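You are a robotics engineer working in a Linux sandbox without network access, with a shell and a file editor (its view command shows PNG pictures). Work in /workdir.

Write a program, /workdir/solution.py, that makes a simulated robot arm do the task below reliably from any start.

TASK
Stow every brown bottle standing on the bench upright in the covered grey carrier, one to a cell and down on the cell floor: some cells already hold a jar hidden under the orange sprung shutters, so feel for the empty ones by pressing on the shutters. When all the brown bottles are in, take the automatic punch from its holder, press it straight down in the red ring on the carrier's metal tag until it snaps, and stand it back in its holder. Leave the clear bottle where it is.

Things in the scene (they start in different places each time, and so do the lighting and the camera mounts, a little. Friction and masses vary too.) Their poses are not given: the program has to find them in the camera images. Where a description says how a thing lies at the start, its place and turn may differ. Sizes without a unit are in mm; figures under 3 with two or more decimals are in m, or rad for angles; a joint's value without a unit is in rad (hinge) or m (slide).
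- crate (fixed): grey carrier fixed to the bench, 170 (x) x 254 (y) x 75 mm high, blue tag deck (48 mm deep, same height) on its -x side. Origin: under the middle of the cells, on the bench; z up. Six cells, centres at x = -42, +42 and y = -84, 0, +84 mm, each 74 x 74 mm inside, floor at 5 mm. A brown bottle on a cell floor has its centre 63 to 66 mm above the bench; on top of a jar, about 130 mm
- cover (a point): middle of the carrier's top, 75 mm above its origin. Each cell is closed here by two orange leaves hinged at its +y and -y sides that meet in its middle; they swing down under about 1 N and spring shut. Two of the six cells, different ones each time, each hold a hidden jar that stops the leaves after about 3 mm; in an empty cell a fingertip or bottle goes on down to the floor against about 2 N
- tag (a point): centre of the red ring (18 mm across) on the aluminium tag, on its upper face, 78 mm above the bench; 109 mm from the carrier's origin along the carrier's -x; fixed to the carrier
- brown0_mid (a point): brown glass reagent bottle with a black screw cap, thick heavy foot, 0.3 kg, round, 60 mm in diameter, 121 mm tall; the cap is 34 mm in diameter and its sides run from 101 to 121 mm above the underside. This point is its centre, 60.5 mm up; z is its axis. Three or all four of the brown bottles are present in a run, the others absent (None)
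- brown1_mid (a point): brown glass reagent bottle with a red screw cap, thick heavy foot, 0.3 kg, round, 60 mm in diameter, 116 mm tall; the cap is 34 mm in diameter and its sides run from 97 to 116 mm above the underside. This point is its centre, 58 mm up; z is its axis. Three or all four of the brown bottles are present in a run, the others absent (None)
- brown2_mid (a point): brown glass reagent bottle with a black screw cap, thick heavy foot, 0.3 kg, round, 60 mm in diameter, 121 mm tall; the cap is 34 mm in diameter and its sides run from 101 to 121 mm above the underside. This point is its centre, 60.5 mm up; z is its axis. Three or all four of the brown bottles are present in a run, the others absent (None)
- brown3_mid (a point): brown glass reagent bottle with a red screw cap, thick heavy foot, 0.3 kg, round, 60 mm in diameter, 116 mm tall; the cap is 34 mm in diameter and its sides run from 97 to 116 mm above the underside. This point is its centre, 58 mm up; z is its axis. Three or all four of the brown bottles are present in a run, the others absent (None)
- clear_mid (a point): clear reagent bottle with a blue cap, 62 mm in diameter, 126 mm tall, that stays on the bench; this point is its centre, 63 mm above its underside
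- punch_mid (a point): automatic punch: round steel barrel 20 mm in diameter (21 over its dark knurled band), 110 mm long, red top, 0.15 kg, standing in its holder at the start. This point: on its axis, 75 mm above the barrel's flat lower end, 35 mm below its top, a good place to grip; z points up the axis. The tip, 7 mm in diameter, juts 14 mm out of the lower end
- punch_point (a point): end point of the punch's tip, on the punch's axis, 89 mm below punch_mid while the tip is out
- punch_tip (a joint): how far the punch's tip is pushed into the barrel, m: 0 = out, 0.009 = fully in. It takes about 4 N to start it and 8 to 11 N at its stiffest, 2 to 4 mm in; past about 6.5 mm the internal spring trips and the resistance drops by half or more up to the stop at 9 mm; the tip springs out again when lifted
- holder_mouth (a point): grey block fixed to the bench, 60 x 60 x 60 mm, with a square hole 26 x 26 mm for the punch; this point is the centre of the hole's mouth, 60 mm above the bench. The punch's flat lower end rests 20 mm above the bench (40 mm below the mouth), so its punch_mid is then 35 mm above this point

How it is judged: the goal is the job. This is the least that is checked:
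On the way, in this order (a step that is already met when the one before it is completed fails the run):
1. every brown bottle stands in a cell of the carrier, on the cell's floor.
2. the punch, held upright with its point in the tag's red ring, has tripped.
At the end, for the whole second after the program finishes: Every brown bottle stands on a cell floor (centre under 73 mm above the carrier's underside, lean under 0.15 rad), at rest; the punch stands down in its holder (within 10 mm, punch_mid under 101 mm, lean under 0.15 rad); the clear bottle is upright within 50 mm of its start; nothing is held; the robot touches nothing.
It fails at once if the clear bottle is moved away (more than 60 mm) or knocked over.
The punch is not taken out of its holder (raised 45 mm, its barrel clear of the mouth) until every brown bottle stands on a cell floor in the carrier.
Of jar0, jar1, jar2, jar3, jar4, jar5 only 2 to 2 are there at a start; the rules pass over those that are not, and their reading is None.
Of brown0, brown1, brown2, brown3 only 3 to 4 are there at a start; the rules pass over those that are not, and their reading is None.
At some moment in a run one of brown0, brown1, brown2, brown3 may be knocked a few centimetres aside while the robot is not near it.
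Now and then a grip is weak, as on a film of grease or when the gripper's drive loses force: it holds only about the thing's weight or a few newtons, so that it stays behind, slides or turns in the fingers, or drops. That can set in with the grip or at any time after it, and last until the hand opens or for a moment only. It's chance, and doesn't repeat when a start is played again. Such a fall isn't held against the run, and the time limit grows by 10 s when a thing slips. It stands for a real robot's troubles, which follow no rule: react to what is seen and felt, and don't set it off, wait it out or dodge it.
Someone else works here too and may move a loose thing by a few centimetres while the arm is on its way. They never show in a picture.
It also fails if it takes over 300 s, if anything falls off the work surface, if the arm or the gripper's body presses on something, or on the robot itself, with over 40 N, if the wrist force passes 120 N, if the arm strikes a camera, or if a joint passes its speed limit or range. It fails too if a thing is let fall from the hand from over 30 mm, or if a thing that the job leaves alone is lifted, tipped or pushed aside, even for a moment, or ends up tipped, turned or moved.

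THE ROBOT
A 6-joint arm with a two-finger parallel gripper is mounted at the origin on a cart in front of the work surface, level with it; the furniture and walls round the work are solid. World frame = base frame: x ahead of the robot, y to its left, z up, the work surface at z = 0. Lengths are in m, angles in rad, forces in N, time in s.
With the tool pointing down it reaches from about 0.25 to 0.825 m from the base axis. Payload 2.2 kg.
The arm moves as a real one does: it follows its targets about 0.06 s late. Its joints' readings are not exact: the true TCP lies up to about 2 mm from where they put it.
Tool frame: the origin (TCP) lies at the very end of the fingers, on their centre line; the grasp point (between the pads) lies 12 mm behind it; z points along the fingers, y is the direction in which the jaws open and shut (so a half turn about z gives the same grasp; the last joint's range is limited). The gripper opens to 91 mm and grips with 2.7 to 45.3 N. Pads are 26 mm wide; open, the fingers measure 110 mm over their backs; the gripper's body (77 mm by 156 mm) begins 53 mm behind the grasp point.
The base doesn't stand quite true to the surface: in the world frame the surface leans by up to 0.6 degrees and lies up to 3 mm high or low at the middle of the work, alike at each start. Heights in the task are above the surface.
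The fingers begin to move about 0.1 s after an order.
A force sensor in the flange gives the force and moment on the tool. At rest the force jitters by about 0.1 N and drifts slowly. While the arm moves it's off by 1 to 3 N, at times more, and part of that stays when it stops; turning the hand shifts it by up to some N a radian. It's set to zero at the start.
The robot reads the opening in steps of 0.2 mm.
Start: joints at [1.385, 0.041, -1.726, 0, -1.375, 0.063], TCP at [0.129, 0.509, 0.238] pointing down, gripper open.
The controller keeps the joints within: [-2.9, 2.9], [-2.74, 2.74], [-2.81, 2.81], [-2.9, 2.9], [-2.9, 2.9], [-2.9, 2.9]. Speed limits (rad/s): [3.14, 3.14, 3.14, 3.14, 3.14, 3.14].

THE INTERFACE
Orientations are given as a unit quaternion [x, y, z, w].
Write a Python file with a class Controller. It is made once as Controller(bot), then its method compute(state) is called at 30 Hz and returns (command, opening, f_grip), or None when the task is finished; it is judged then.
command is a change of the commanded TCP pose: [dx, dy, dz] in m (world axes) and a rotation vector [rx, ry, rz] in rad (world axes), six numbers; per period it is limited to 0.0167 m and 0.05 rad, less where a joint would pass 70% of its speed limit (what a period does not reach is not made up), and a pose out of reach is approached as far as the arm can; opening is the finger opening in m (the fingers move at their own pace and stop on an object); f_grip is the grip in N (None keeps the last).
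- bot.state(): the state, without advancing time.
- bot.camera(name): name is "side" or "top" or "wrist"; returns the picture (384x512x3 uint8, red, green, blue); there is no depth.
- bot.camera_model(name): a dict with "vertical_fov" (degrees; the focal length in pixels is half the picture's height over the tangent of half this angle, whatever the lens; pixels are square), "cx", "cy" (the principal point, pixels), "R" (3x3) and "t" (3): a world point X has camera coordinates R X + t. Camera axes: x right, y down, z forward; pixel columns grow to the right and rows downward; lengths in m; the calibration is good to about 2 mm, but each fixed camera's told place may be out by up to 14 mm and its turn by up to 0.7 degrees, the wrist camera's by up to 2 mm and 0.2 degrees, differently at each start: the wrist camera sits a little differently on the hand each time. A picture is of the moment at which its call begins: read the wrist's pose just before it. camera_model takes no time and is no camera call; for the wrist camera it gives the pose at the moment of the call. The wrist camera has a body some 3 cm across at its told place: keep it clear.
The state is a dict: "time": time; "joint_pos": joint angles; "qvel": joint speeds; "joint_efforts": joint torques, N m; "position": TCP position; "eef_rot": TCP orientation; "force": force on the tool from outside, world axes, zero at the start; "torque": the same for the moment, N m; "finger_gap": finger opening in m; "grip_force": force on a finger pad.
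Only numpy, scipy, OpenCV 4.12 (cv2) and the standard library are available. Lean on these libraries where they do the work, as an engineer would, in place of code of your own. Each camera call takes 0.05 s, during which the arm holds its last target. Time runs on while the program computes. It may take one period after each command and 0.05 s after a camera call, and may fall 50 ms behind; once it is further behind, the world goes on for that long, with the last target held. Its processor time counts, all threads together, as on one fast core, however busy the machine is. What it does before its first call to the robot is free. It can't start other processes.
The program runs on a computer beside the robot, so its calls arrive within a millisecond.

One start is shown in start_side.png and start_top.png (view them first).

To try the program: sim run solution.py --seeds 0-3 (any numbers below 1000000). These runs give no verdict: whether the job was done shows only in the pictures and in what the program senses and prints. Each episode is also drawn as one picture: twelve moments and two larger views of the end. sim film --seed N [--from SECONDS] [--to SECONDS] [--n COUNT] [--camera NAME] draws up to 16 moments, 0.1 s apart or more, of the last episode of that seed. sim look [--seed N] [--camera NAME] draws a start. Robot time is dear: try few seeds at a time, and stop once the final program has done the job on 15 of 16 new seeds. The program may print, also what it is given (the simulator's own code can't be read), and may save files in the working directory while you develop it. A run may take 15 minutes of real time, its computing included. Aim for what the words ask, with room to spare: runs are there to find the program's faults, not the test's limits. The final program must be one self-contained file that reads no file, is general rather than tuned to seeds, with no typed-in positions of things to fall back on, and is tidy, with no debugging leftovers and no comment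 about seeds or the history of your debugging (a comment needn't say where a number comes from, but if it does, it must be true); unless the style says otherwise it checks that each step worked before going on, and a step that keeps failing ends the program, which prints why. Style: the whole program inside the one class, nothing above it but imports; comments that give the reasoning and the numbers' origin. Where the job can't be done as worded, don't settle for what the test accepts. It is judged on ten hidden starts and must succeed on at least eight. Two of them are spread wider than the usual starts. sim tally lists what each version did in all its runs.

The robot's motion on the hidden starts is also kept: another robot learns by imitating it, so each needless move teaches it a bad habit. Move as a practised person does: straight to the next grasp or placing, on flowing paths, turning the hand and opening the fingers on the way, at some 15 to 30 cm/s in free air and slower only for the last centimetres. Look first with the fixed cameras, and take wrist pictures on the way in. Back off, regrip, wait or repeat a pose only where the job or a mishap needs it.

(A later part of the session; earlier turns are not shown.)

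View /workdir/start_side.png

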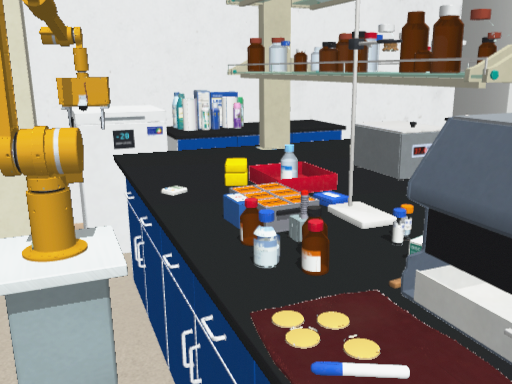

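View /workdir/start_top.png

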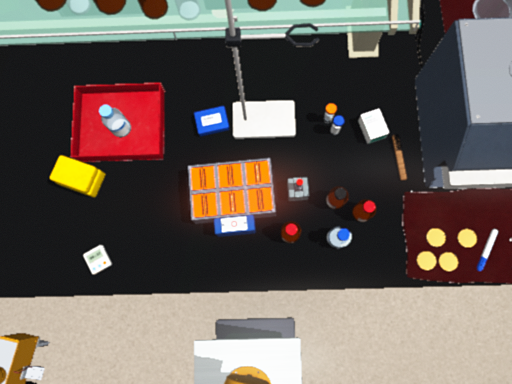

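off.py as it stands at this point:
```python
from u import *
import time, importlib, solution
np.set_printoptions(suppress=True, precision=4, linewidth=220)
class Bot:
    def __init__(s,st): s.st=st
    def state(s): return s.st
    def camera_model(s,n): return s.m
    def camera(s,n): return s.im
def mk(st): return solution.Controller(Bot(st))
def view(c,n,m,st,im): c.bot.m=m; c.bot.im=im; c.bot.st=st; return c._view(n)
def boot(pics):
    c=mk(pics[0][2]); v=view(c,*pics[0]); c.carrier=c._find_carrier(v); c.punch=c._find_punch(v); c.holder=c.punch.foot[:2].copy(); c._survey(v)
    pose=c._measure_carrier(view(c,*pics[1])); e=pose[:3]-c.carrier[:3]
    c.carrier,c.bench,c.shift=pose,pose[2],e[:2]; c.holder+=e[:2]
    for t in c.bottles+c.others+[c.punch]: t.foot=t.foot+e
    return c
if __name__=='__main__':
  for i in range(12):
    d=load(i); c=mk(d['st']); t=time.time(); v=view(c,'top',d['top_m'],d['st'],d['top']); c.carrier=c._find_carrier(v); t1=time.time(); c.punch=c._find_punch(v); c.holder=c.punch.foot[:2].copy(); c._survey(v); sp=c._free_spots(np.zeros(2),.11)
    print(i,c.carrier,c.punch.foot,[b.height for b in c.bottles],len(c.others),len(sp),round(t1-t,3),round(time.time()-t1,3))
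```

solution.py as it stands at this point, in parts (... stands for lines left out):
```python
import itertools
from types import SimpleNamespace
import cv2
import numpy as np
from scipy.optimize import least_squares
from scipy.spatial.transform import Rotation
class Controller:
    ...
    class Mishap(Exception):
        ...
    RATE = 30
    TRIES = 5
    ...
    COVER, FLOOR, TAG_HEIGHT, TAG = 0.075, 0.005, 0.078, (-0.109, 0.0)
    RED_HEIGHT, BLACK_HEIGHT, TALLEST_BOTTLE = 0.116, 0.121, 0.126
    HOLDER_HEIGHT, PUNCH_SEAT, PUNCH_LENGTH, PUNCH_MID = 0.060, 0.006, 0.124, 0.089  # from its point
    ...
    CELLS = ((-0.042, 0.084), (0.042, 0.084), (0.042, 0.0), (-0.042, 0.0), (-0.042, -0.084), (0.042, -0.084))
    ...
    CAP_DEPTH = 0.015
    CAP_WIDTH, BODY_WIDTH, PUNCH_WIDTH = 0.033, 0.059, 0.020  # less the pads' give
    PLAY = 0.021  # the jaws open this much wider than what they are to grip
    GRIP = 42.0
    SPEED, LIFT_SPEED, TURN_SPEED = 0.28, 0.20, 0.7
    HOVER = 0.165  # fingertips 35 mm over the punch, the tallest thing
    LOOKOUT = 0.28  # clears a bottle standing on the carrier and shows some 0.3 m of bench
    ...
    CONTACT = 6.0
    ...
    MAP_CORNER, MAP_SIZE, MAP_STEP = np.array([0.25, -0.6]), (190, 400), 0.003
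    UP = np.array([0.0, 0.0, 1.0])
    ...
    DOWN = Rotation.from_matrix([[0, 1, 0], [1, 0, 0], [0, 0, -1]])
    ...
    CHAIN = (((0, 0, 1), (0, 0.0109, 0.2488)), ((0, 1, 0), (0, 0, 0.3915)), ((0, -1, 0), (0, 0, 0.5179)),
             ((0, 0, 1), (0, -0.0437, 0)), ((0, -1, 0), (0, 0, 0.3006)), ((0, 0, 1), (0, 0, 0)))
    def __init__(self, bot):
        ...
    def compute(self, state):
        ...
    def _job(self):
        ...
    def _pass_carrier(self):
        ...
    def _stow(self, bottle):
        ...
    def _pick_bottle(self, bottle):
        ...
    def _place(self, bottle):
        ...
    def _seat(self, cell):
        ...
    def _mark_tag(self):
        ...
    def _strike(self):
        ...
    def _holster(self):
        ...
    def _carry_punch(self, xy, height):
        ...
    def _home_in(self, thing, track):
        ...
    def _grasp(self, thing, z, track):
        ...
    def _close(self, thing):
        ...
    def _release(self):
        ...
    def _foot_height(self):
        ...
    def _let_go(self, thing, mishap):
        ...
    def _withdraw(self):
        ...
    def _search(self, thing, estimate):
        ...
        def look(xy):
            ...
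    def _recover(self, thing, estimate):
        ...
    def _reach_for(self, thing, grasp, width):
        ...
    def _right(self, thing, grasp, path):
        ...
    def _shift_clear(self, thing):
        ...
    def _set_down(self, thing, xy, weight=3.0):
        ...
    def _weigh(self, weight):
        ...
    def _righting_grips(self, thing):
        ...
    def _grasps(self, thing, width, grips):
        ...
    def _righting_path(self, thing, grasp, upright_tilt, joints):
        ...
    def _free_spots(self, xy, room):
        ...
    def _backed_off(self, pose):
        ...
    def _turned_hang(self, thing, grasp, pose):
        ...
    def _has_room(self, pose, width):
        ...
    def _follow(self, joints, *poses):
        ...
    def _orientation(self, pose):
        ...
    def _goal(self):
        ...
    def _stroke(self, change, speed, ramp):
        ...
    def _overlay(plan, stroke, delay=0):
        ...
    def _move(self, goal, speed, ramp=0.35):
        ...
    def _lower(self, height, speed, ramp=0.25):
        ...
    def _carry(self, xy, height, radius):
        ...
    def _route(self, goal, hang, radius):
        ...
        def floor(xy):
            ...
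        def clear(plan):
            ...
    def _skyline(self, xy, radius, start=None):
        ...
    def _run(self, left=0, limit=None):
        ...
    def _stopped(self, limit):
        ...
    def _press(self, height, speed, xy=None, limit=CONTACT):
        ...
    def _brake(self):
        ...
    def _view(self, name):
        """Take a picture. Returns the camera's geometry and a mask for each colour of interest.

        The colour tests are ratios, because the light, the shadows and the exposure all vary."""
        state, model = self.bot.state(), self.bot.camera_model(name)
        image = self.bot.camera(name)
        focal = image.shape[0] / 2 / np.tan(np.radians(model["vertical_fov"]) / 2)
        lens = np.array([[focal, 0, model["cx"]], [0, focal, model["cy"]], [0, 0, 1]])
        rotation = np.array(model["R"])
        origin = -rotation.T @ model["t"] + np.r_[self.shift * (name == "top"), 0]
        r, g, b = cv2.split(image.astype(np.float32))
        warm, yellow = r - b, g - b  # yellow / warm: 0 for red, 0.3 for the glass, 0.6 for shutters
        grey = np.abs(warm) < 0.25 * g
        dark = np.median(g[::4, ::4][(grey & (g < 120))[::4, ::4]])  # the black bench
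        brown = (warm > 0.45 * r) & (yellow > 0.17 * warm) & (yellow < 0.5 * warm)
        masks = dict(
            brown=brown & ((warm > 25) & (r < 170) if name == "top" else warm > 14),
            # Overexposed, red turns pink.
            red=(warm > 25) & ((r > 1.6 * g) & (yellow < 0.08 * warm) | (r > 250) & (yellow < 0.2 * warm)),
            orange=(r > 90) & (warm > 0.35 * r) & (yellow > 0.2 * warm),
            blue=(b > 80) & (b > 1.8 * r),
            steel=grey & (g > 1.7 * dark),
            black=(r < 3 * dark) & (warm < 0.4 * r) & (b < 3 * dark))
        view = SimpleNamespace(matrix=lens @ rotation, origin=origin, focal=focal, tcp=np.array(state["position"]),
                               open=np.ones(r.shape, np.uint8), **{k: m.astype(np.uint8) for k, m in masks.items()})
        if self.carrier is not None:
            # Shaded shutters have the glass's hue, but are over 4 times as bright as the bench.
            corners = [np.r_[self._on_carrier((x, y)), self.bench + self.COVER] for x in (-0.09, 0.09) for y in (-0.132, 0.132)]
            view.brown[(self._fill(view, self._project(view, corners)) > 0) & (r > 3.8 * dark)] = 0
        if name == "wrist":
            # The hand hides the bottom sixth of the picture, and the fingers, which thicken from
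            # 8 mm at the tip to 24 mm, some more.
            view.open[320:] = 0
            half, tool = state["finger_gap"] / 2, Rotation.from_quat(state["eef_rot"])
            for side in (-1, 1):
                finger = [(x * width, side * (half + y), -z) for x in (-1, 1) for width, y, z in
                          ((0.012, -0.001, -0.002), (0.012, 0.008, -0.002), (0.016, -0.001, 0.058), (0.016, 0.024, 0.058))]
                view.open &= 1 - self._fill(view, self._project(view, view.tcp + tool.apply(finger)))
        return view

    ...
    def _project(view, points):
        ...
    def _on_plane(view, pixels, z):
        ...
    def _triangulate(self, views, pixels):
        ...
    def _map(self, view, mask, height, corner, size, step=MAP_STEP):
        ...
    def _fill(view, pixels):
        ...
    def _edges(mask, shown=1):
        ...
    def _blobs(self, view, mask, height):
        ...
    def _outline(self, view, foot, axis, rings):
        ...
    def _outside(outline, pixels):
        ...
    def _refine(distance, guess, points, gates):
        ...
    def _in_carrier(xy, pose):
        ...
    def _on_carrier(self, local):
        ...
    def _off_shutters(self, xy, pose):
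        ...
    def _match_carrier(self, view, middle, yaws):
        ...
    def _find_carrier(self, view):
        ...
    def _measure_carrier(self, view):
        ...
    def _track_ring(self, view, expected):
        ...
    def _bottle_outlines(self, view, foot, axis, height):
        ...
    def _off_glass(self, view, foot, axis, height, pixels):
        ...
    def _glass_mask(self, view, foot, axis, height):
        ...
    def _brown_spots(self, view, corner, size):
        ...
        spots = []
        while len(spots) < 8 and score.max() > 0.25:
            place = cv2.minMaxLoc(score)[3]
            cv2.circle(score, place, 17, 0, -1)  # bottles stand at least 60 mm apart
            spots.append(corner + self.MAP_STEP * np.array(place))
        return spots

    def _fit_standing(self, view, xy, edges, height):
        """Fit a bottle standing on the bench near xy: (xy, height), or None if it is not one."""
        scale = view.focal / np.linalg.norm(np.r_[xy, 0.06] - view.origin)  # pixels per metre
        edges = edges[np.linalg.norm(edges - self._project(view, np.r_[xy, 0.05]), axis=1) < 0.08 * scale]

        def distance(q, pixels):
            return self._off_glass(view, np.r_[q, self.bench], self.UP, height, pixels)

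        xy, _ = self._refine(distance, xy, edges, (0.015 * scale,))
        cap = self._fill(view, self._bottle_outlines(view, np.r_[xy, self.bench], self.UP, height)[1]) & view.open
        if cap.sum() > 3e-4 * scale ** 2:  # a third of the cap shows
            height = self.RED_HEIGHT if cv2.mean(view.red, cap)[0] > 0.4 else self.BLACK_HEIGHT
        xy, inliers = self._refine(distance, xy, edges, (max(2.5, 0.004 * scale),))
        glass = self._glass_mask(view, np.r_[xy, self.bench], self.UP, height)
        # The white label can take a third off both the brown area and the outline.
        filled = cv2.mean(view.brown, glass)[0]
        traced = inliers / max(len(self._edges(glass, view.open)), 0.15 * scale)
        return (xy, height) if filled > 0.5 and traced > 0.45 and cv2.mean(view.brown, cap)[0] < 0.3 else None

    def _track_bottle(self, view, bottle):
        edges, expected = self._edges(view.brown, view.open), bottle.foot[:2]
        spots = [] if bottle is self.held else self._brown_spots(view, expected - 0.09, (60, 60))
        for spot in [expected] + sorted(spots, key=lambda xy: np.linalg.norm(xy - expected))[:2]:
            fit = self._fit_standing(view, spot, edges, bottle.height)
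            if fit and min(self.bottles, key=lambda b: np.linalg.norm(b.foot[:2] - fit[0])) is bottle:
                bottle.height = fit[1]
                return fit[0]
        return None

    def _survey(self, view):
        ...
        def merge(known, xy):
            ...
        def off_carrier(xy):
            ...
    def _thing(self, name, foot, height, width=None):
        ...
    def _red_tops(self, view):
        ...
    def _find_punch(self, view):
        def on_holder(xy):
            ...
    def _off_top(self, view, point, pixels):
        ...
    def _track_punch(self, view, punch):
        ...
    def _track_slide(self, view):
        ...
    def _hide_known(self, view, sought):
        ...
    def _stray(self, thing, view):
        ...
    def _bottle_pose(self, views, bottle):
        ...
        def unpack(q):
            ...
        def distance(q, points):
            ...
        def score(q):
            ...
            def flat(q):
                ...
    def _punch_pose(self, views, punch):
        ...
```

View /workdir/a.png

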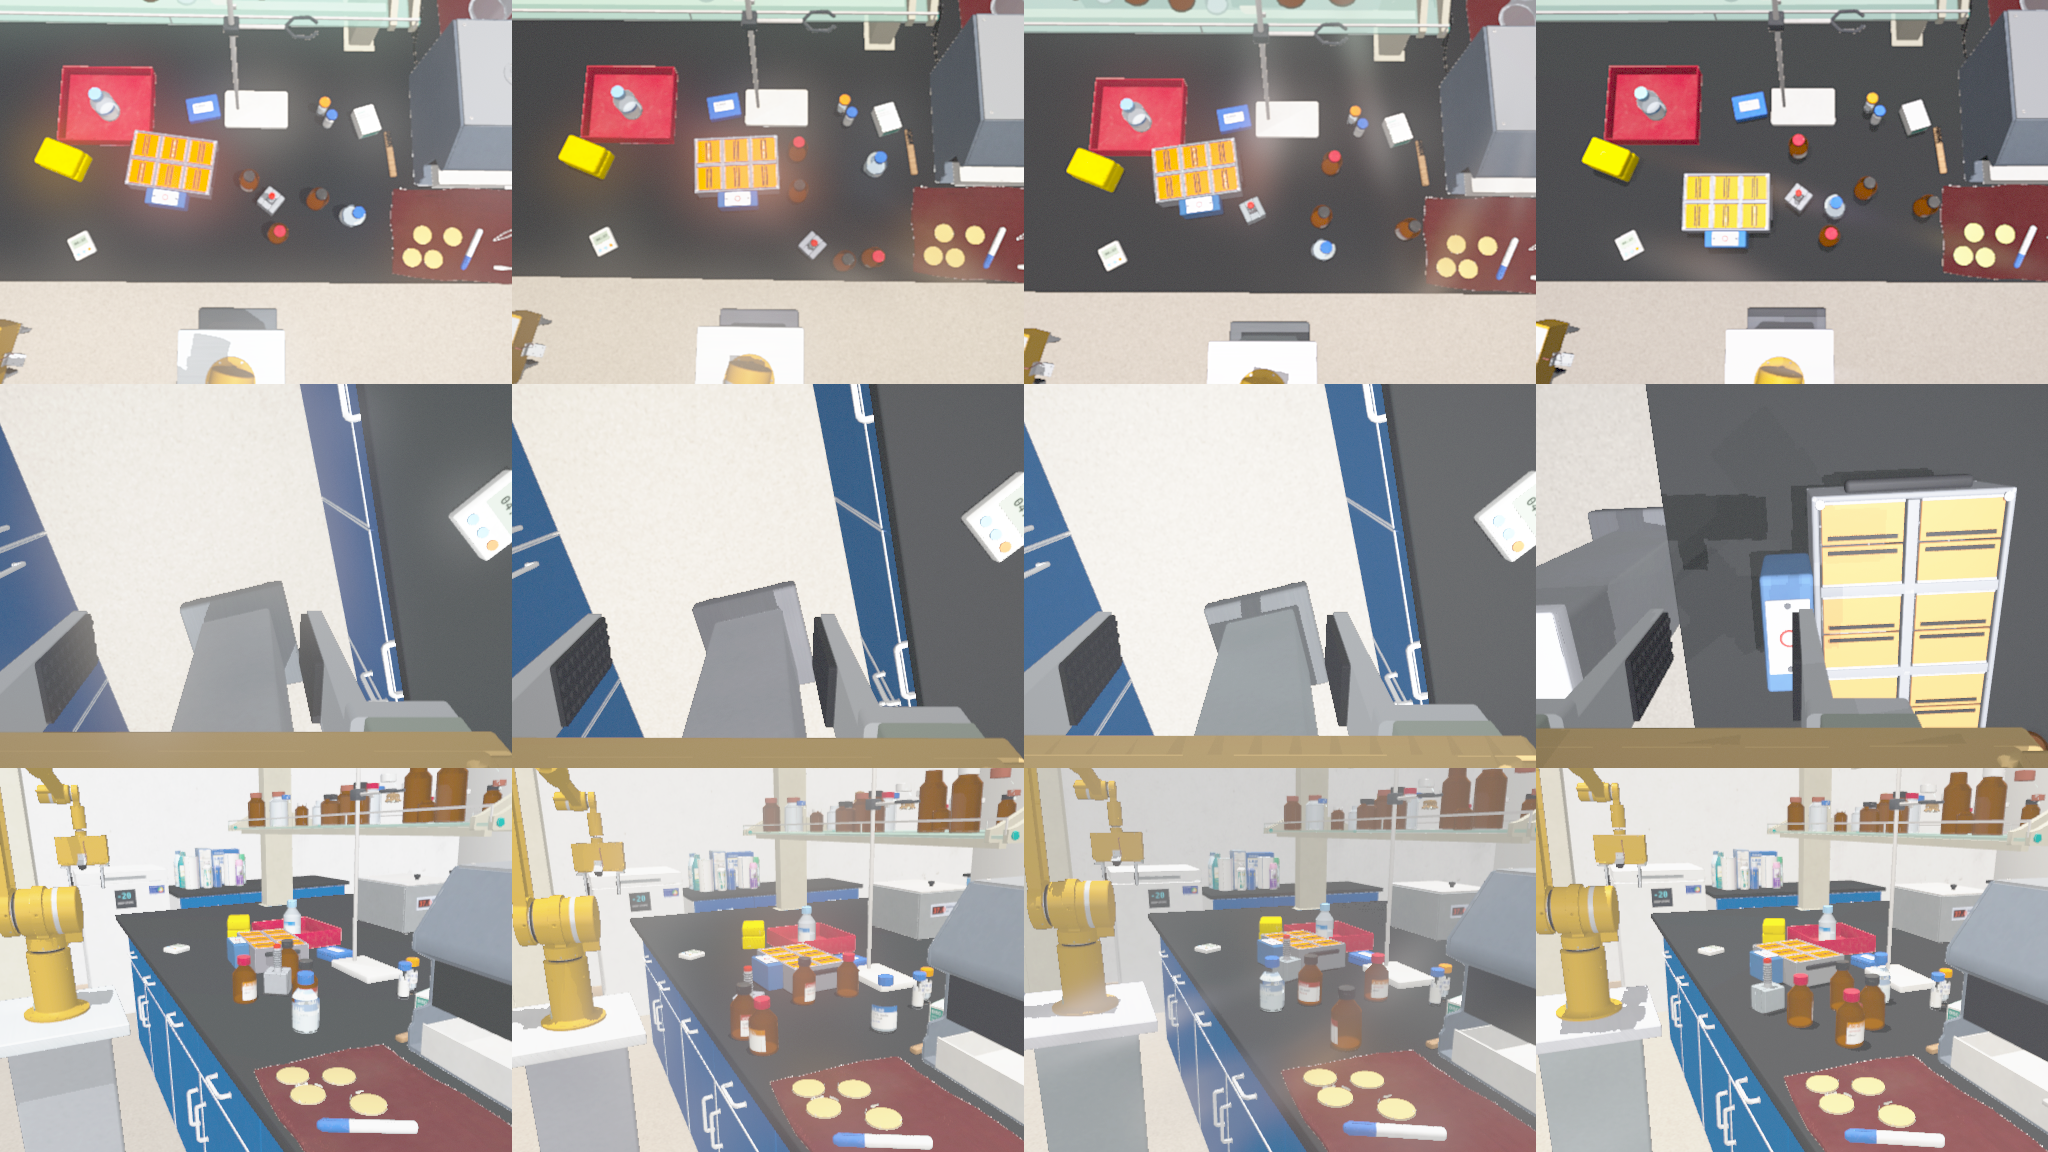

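```bash
cd /workdir && python3 - <<'E'
from off import *
def crop(im,x,y,r=28): return cv2.resize(np.uint8(np.clip(im[y-r:y+r,x-r:x+r,::-1]*2.0,0,255)),None,fx=6,fy=6,interpolation=cv2.INTER_NEAREST)
a,b,c41=load(58)['top'],load(71)['top'],load(41)['top']
log,pics=pickle.load(open('d/r24.pkl','rb')); d=pics[0][3]
L=[(a,277,234),(b,286,191),(b,331,262),(c41,384,229),(d,293,237),(d,432,247)]
for im,x,y in L:
    print(x,y); print(im[y+3,x-24:x+25:3].T)
cv2.imwrite('a.png',np.hstack([crop(*l) for l in L]))
E
```

View /workdir/a.png

```text
277 234
[[ 31  31  31  31  23  57  96  94  96 122  92  63  29  31  28  31  30]
 [ 29  29  28  30  21  26  35  32  30  35  35  27  28  30  28  28  29]
 [ 29  30  28  31  23  16  13   8  14  19   8  13  29  31  29  30  30]]
286 191
[[ 93  90  85  84  79  97 104 103  98  96  96  60  55  49  47  45  40]
 [ 55  54  50  50  46  47  48  47  43  41  41  37  35  33  34  33  30]
 [ 46  46  41  42  37  33  28  28  27  23  24  30  32  29  29  30  27]]
331 262
[[50 53 55 55 50 75 88 89 90 79 88 57 54 47 40 56 81]
 [45 48 49 50 46 48 51 49 49 46 56 39 43 43 34 42 60]
 [42 44 45 46 40 36 36 35 34 34 45 30 37 38 29 35 50]]
384 229
[[26 27 30 28 96 91 93 96 98 91 41 47 37 67 70 73 70]
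 [24 24 27 24 88 67 32 35 35 34 25 23 25 37 23 24 24]
 [25 23 28 23 85 63  7  7  5 10 19 12 20 36 21 23 21]]
293 237
[[26 25 25 25 23 65 80 76 71 67 70 45 19 24 24 25 23]
 [25 25 24 25 24 21 25 23 21 23 22 16 20 25 24 24 25]
 [27 26 28 27 26  2  1  0  0  0  0  5 21 27 26 28 26]]
432 247
[[ 52  63  65  58 251 249 248 248 253 119  69  91 254 251 251 254  98]
 [ 33  24  27  21 249 247 245 243 248  93  35  67 252 247 246 247  77]
 [ 31  19  21  17 145 146 142 139 141  46  23  39 148 142 141 133  44]]
```

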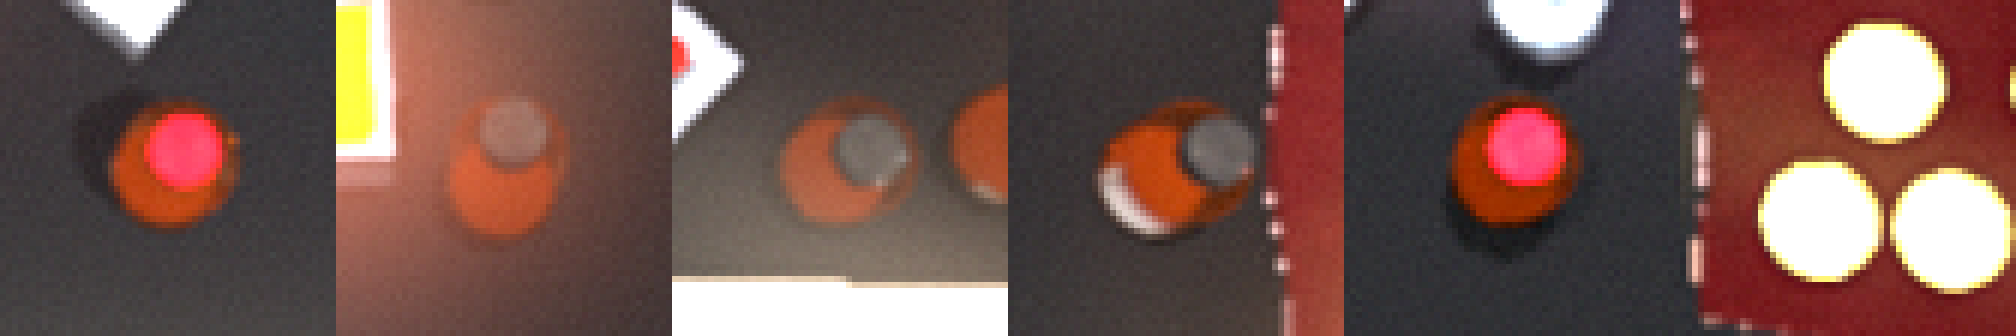

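```bash
cd /workdir && python3 - <<'E'
from off import *
ims=[]
for i in list(range(12))+list(range(30,78)):
    im=np.uint8(255*(load(i)['wrist'][:,:,::-1]/255)**.6); im=cv2.resize(im,None,fx=.4,fy=.4,interpolation=cv2.INTER_AREA); cv2.putText(im,str(i),(70,20),0,.6,(0,0,255),2); ims.append(im)
cv2.imwrite('a.png',np.vstack([np.hstack(ims[i:i+10]) for i in range(0,60,10)]))
E
```

View /workdir/a.png

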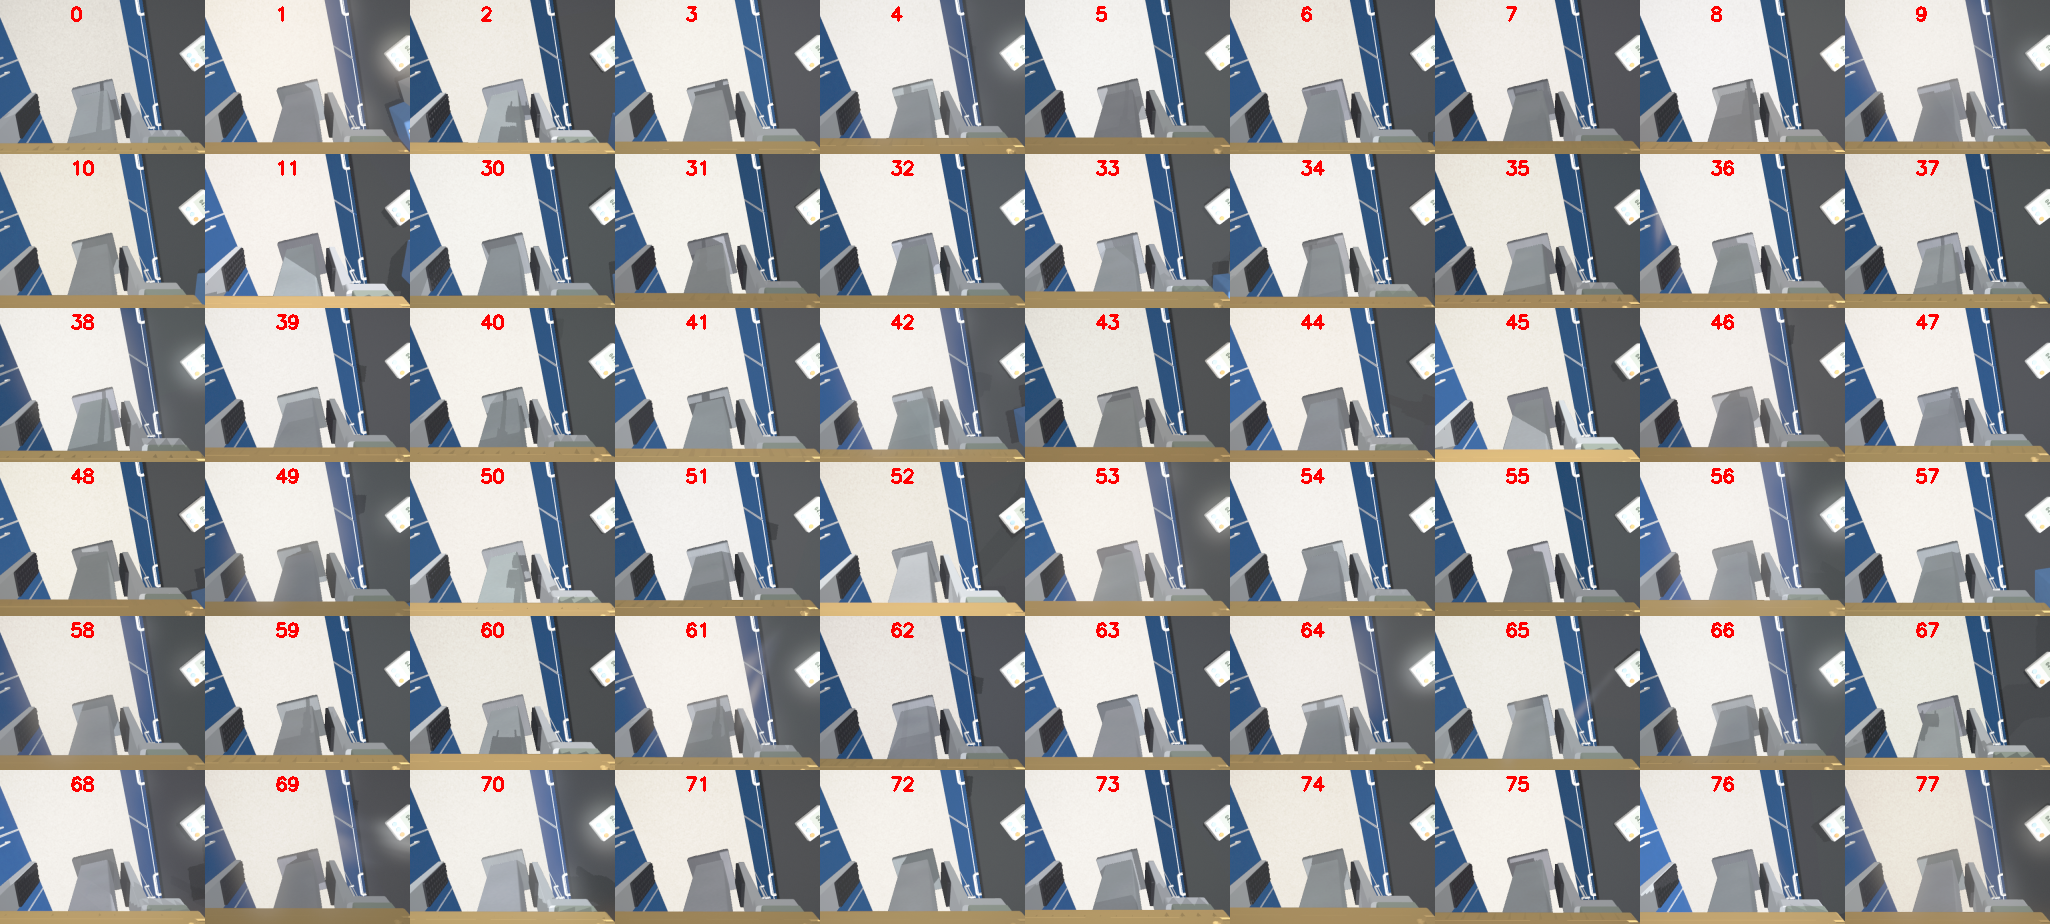

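```bash
cd /workdir && cp solution.py v2.py && python3 - <<'E'
s=open('solution.py').read()
old=s[s.index("        brown = (warm > 0.45 * r)"):s.index("            # Overexposed, red turns pink.")]
new='''        brown = (yellow > 0.12 * warm) & (yellow < 0.5 * warm)
        if name == "top":
            # Glare lays a warm veil over parts of the picture. Taking off the warmth of whatever
            # is wider than a bottle (some 24 pixels) removes it, and red cloth too.
            veil = cv2.morphologyEx(cv2.blur(warm, (3, 3)), cv2.MORPH_OPEN, np.ones((33, 33))).clip(0)
            brown &= (warm - veil > 18) & (warm > 0.35 * r) & (r < 170)
        else:
            brown &= (warm > 14) & (warm > 0.45 * r) & (yellow > 0.17 * warm)
        masks = dict(
            brown=brown,
'''
s=s.replace(old,new)
open('solution.py','w').write(s)
E
cat > t7.py <<'E'
from off import *
import glob,inspect,textwrap,sys
src=textwrap.dedent(inspect.getsource(solution.Controller._fit_standing)).replace("    return (xy, height) if","    self.dbg=(filled,traced,cv2.mean(view.brown,cap)[0],cv2.mean(view.red,cap)[0]);self.dxy=xy\n    return (xy, height) if")
ns=dict(solution.__dict__); exec(src,ns); solution.Controller._fit_standing=ns['_fit_standing']
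R=[]
def go(c,v,tag,im):
    e=c._edges(v.brown,v.open); n=0
    for q in c._brown_spots(v,c.MAP_CORNER,c.MAP_SIZE):
        if np.all(np.abs(c._in_carrier(q,c.carrier)+[.024,0])<[.109,.127]): continue
        r=c._fit_standing(v,q,e,.121); n+=r is not None
        x,y=np.int32(c._project(v,np.r_[c.dxy,.05])[0]); P=lambda a:cv2.resize(cv2.getRectSubPix(a,(40,40),(int(x),int(y))),None,fx=4,fy=4,interpolation=cv2.INTER_NEAREST)
        a=P(np.uint8(np.clip(im[:,:,::-1]*1.8,0,255))); m=P(np.dstack([v.brown*0,v.brown*255,v.red*255]))
        for ol in c._bottle_outlines(v,np.r_[c.dxy,c.bench],c.UP,.121): cv2.polylines(m,[np.int32(((ol-[x,y]+20)*4-.5)*16)],True,(255,255,255),1,16,4)
        cv2.putText(a,f'{tag} {"OK" if r else "--"}',(2,12),0,.45,(255,255,0)); cv2.putText(a,'%.2f %.2f %.2f'%c.dbg[:3],(2,155),0,.45,(255,255,0))
        R.append((c.dbg,r is not None,np.vstack([a,m])))
    return n
N={}
for i in list(range(12))+list(range(30,78)):
    d=load(i); c=mk(d['st']); v=view(c,'top',d['top_m'],d['st'],d['top']); c.carrier=c._find_carrier(v); N[i]=go(c,v,i,d['top'])
print(N)
for f in sorted(glob.glob('d/r*.pkl')):
    log,pics=pickle.load(open(f,'rb')); c=boot(pics)
    print(f,[go(c,view(c,*p),f'{f[2:-4]}/{k}',p[3]) for k,p in enumerate(pics) if p[0]=='top'],end='; ')
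key=lambda x:min(x[0][0],x[0][1],.8-x[0][2])
ok=sorted([x for x in R if x[1]],key=key)[:24]; no=sorted([x for x in R if not x[1]],key=key)[::-1][:12]
ims=[x[2] for x in ok+no]
while len(ims)%12: ims.append(ims[0]*0)
cv2.imwrite('a.png',np.vstack([np.hstack(ims[i:i+12]) for i in range(0,len(ims),12)]))
E
python3 t7.py
```

View /workdir/a.png

```text
{0: 4, 1: 3, 2: 4, 3: 4, 4: 3, 5: 4, 6: 4, 7: 3, 8: 3, 9: 4, 10: 4, 11: 3, 30: 4, 31: 4, 32: 4, 33: 3, 34: 4, 35: 4, 36: 3, 37: 3, 38: 4, 39: 4, 40: 3, 41: 3, 42: 4, 43: 4, 44: 2, 45: 4, 46: 4, 47: 3, 48: 3, 49: 3, 50: 4, 51: 3, 52: 3, 53: 4, 54: 4, 55: 4, 56: 3, 57: 4, 58: 3, 59: 3, 60: 4, 61: 4, 62: 4, 63: 3, 64: 4, 65: 3, 66: 4, 67: 3, 68: 3, 69: 3, 70: 3, 71: 3, 72: 4, 73: 3, 74: 3, 75: 4, 76: 4, 77: 3}
d/r0.pkl [4, 3, 2, 1, 0]; d/r1.pkl [4, 2, 2, 1, 0]; d/r2.pkl [4, 3, 2, 1, 0]; d/r20.pkl [3, 2, 1, 0]; d/r21.pkl [4, 3, 2, 1, 0]; d/r22.pkl [4, 3, 2, 1, 0]; d/r23.pkl [1, 1, 0, 0]; d/r24.pkl [4, 3, 2, 1, 1]; d/r25.pkl [3, 2, 1, 0]; d/r3.pkl [4, 3, 2, 1, 0]; d/r4.pkl [3, 2, 1, 0]; d/r5.pkl [4, 3, 2, 1, 0]; d/r6.pkl [4]; d/r7.pkl [3, 2, 1, 0]; d/r8.pkl [3, 2, 1, 0]; d/r9.pkl [4, 3, 2, 1, 1, 0];
```

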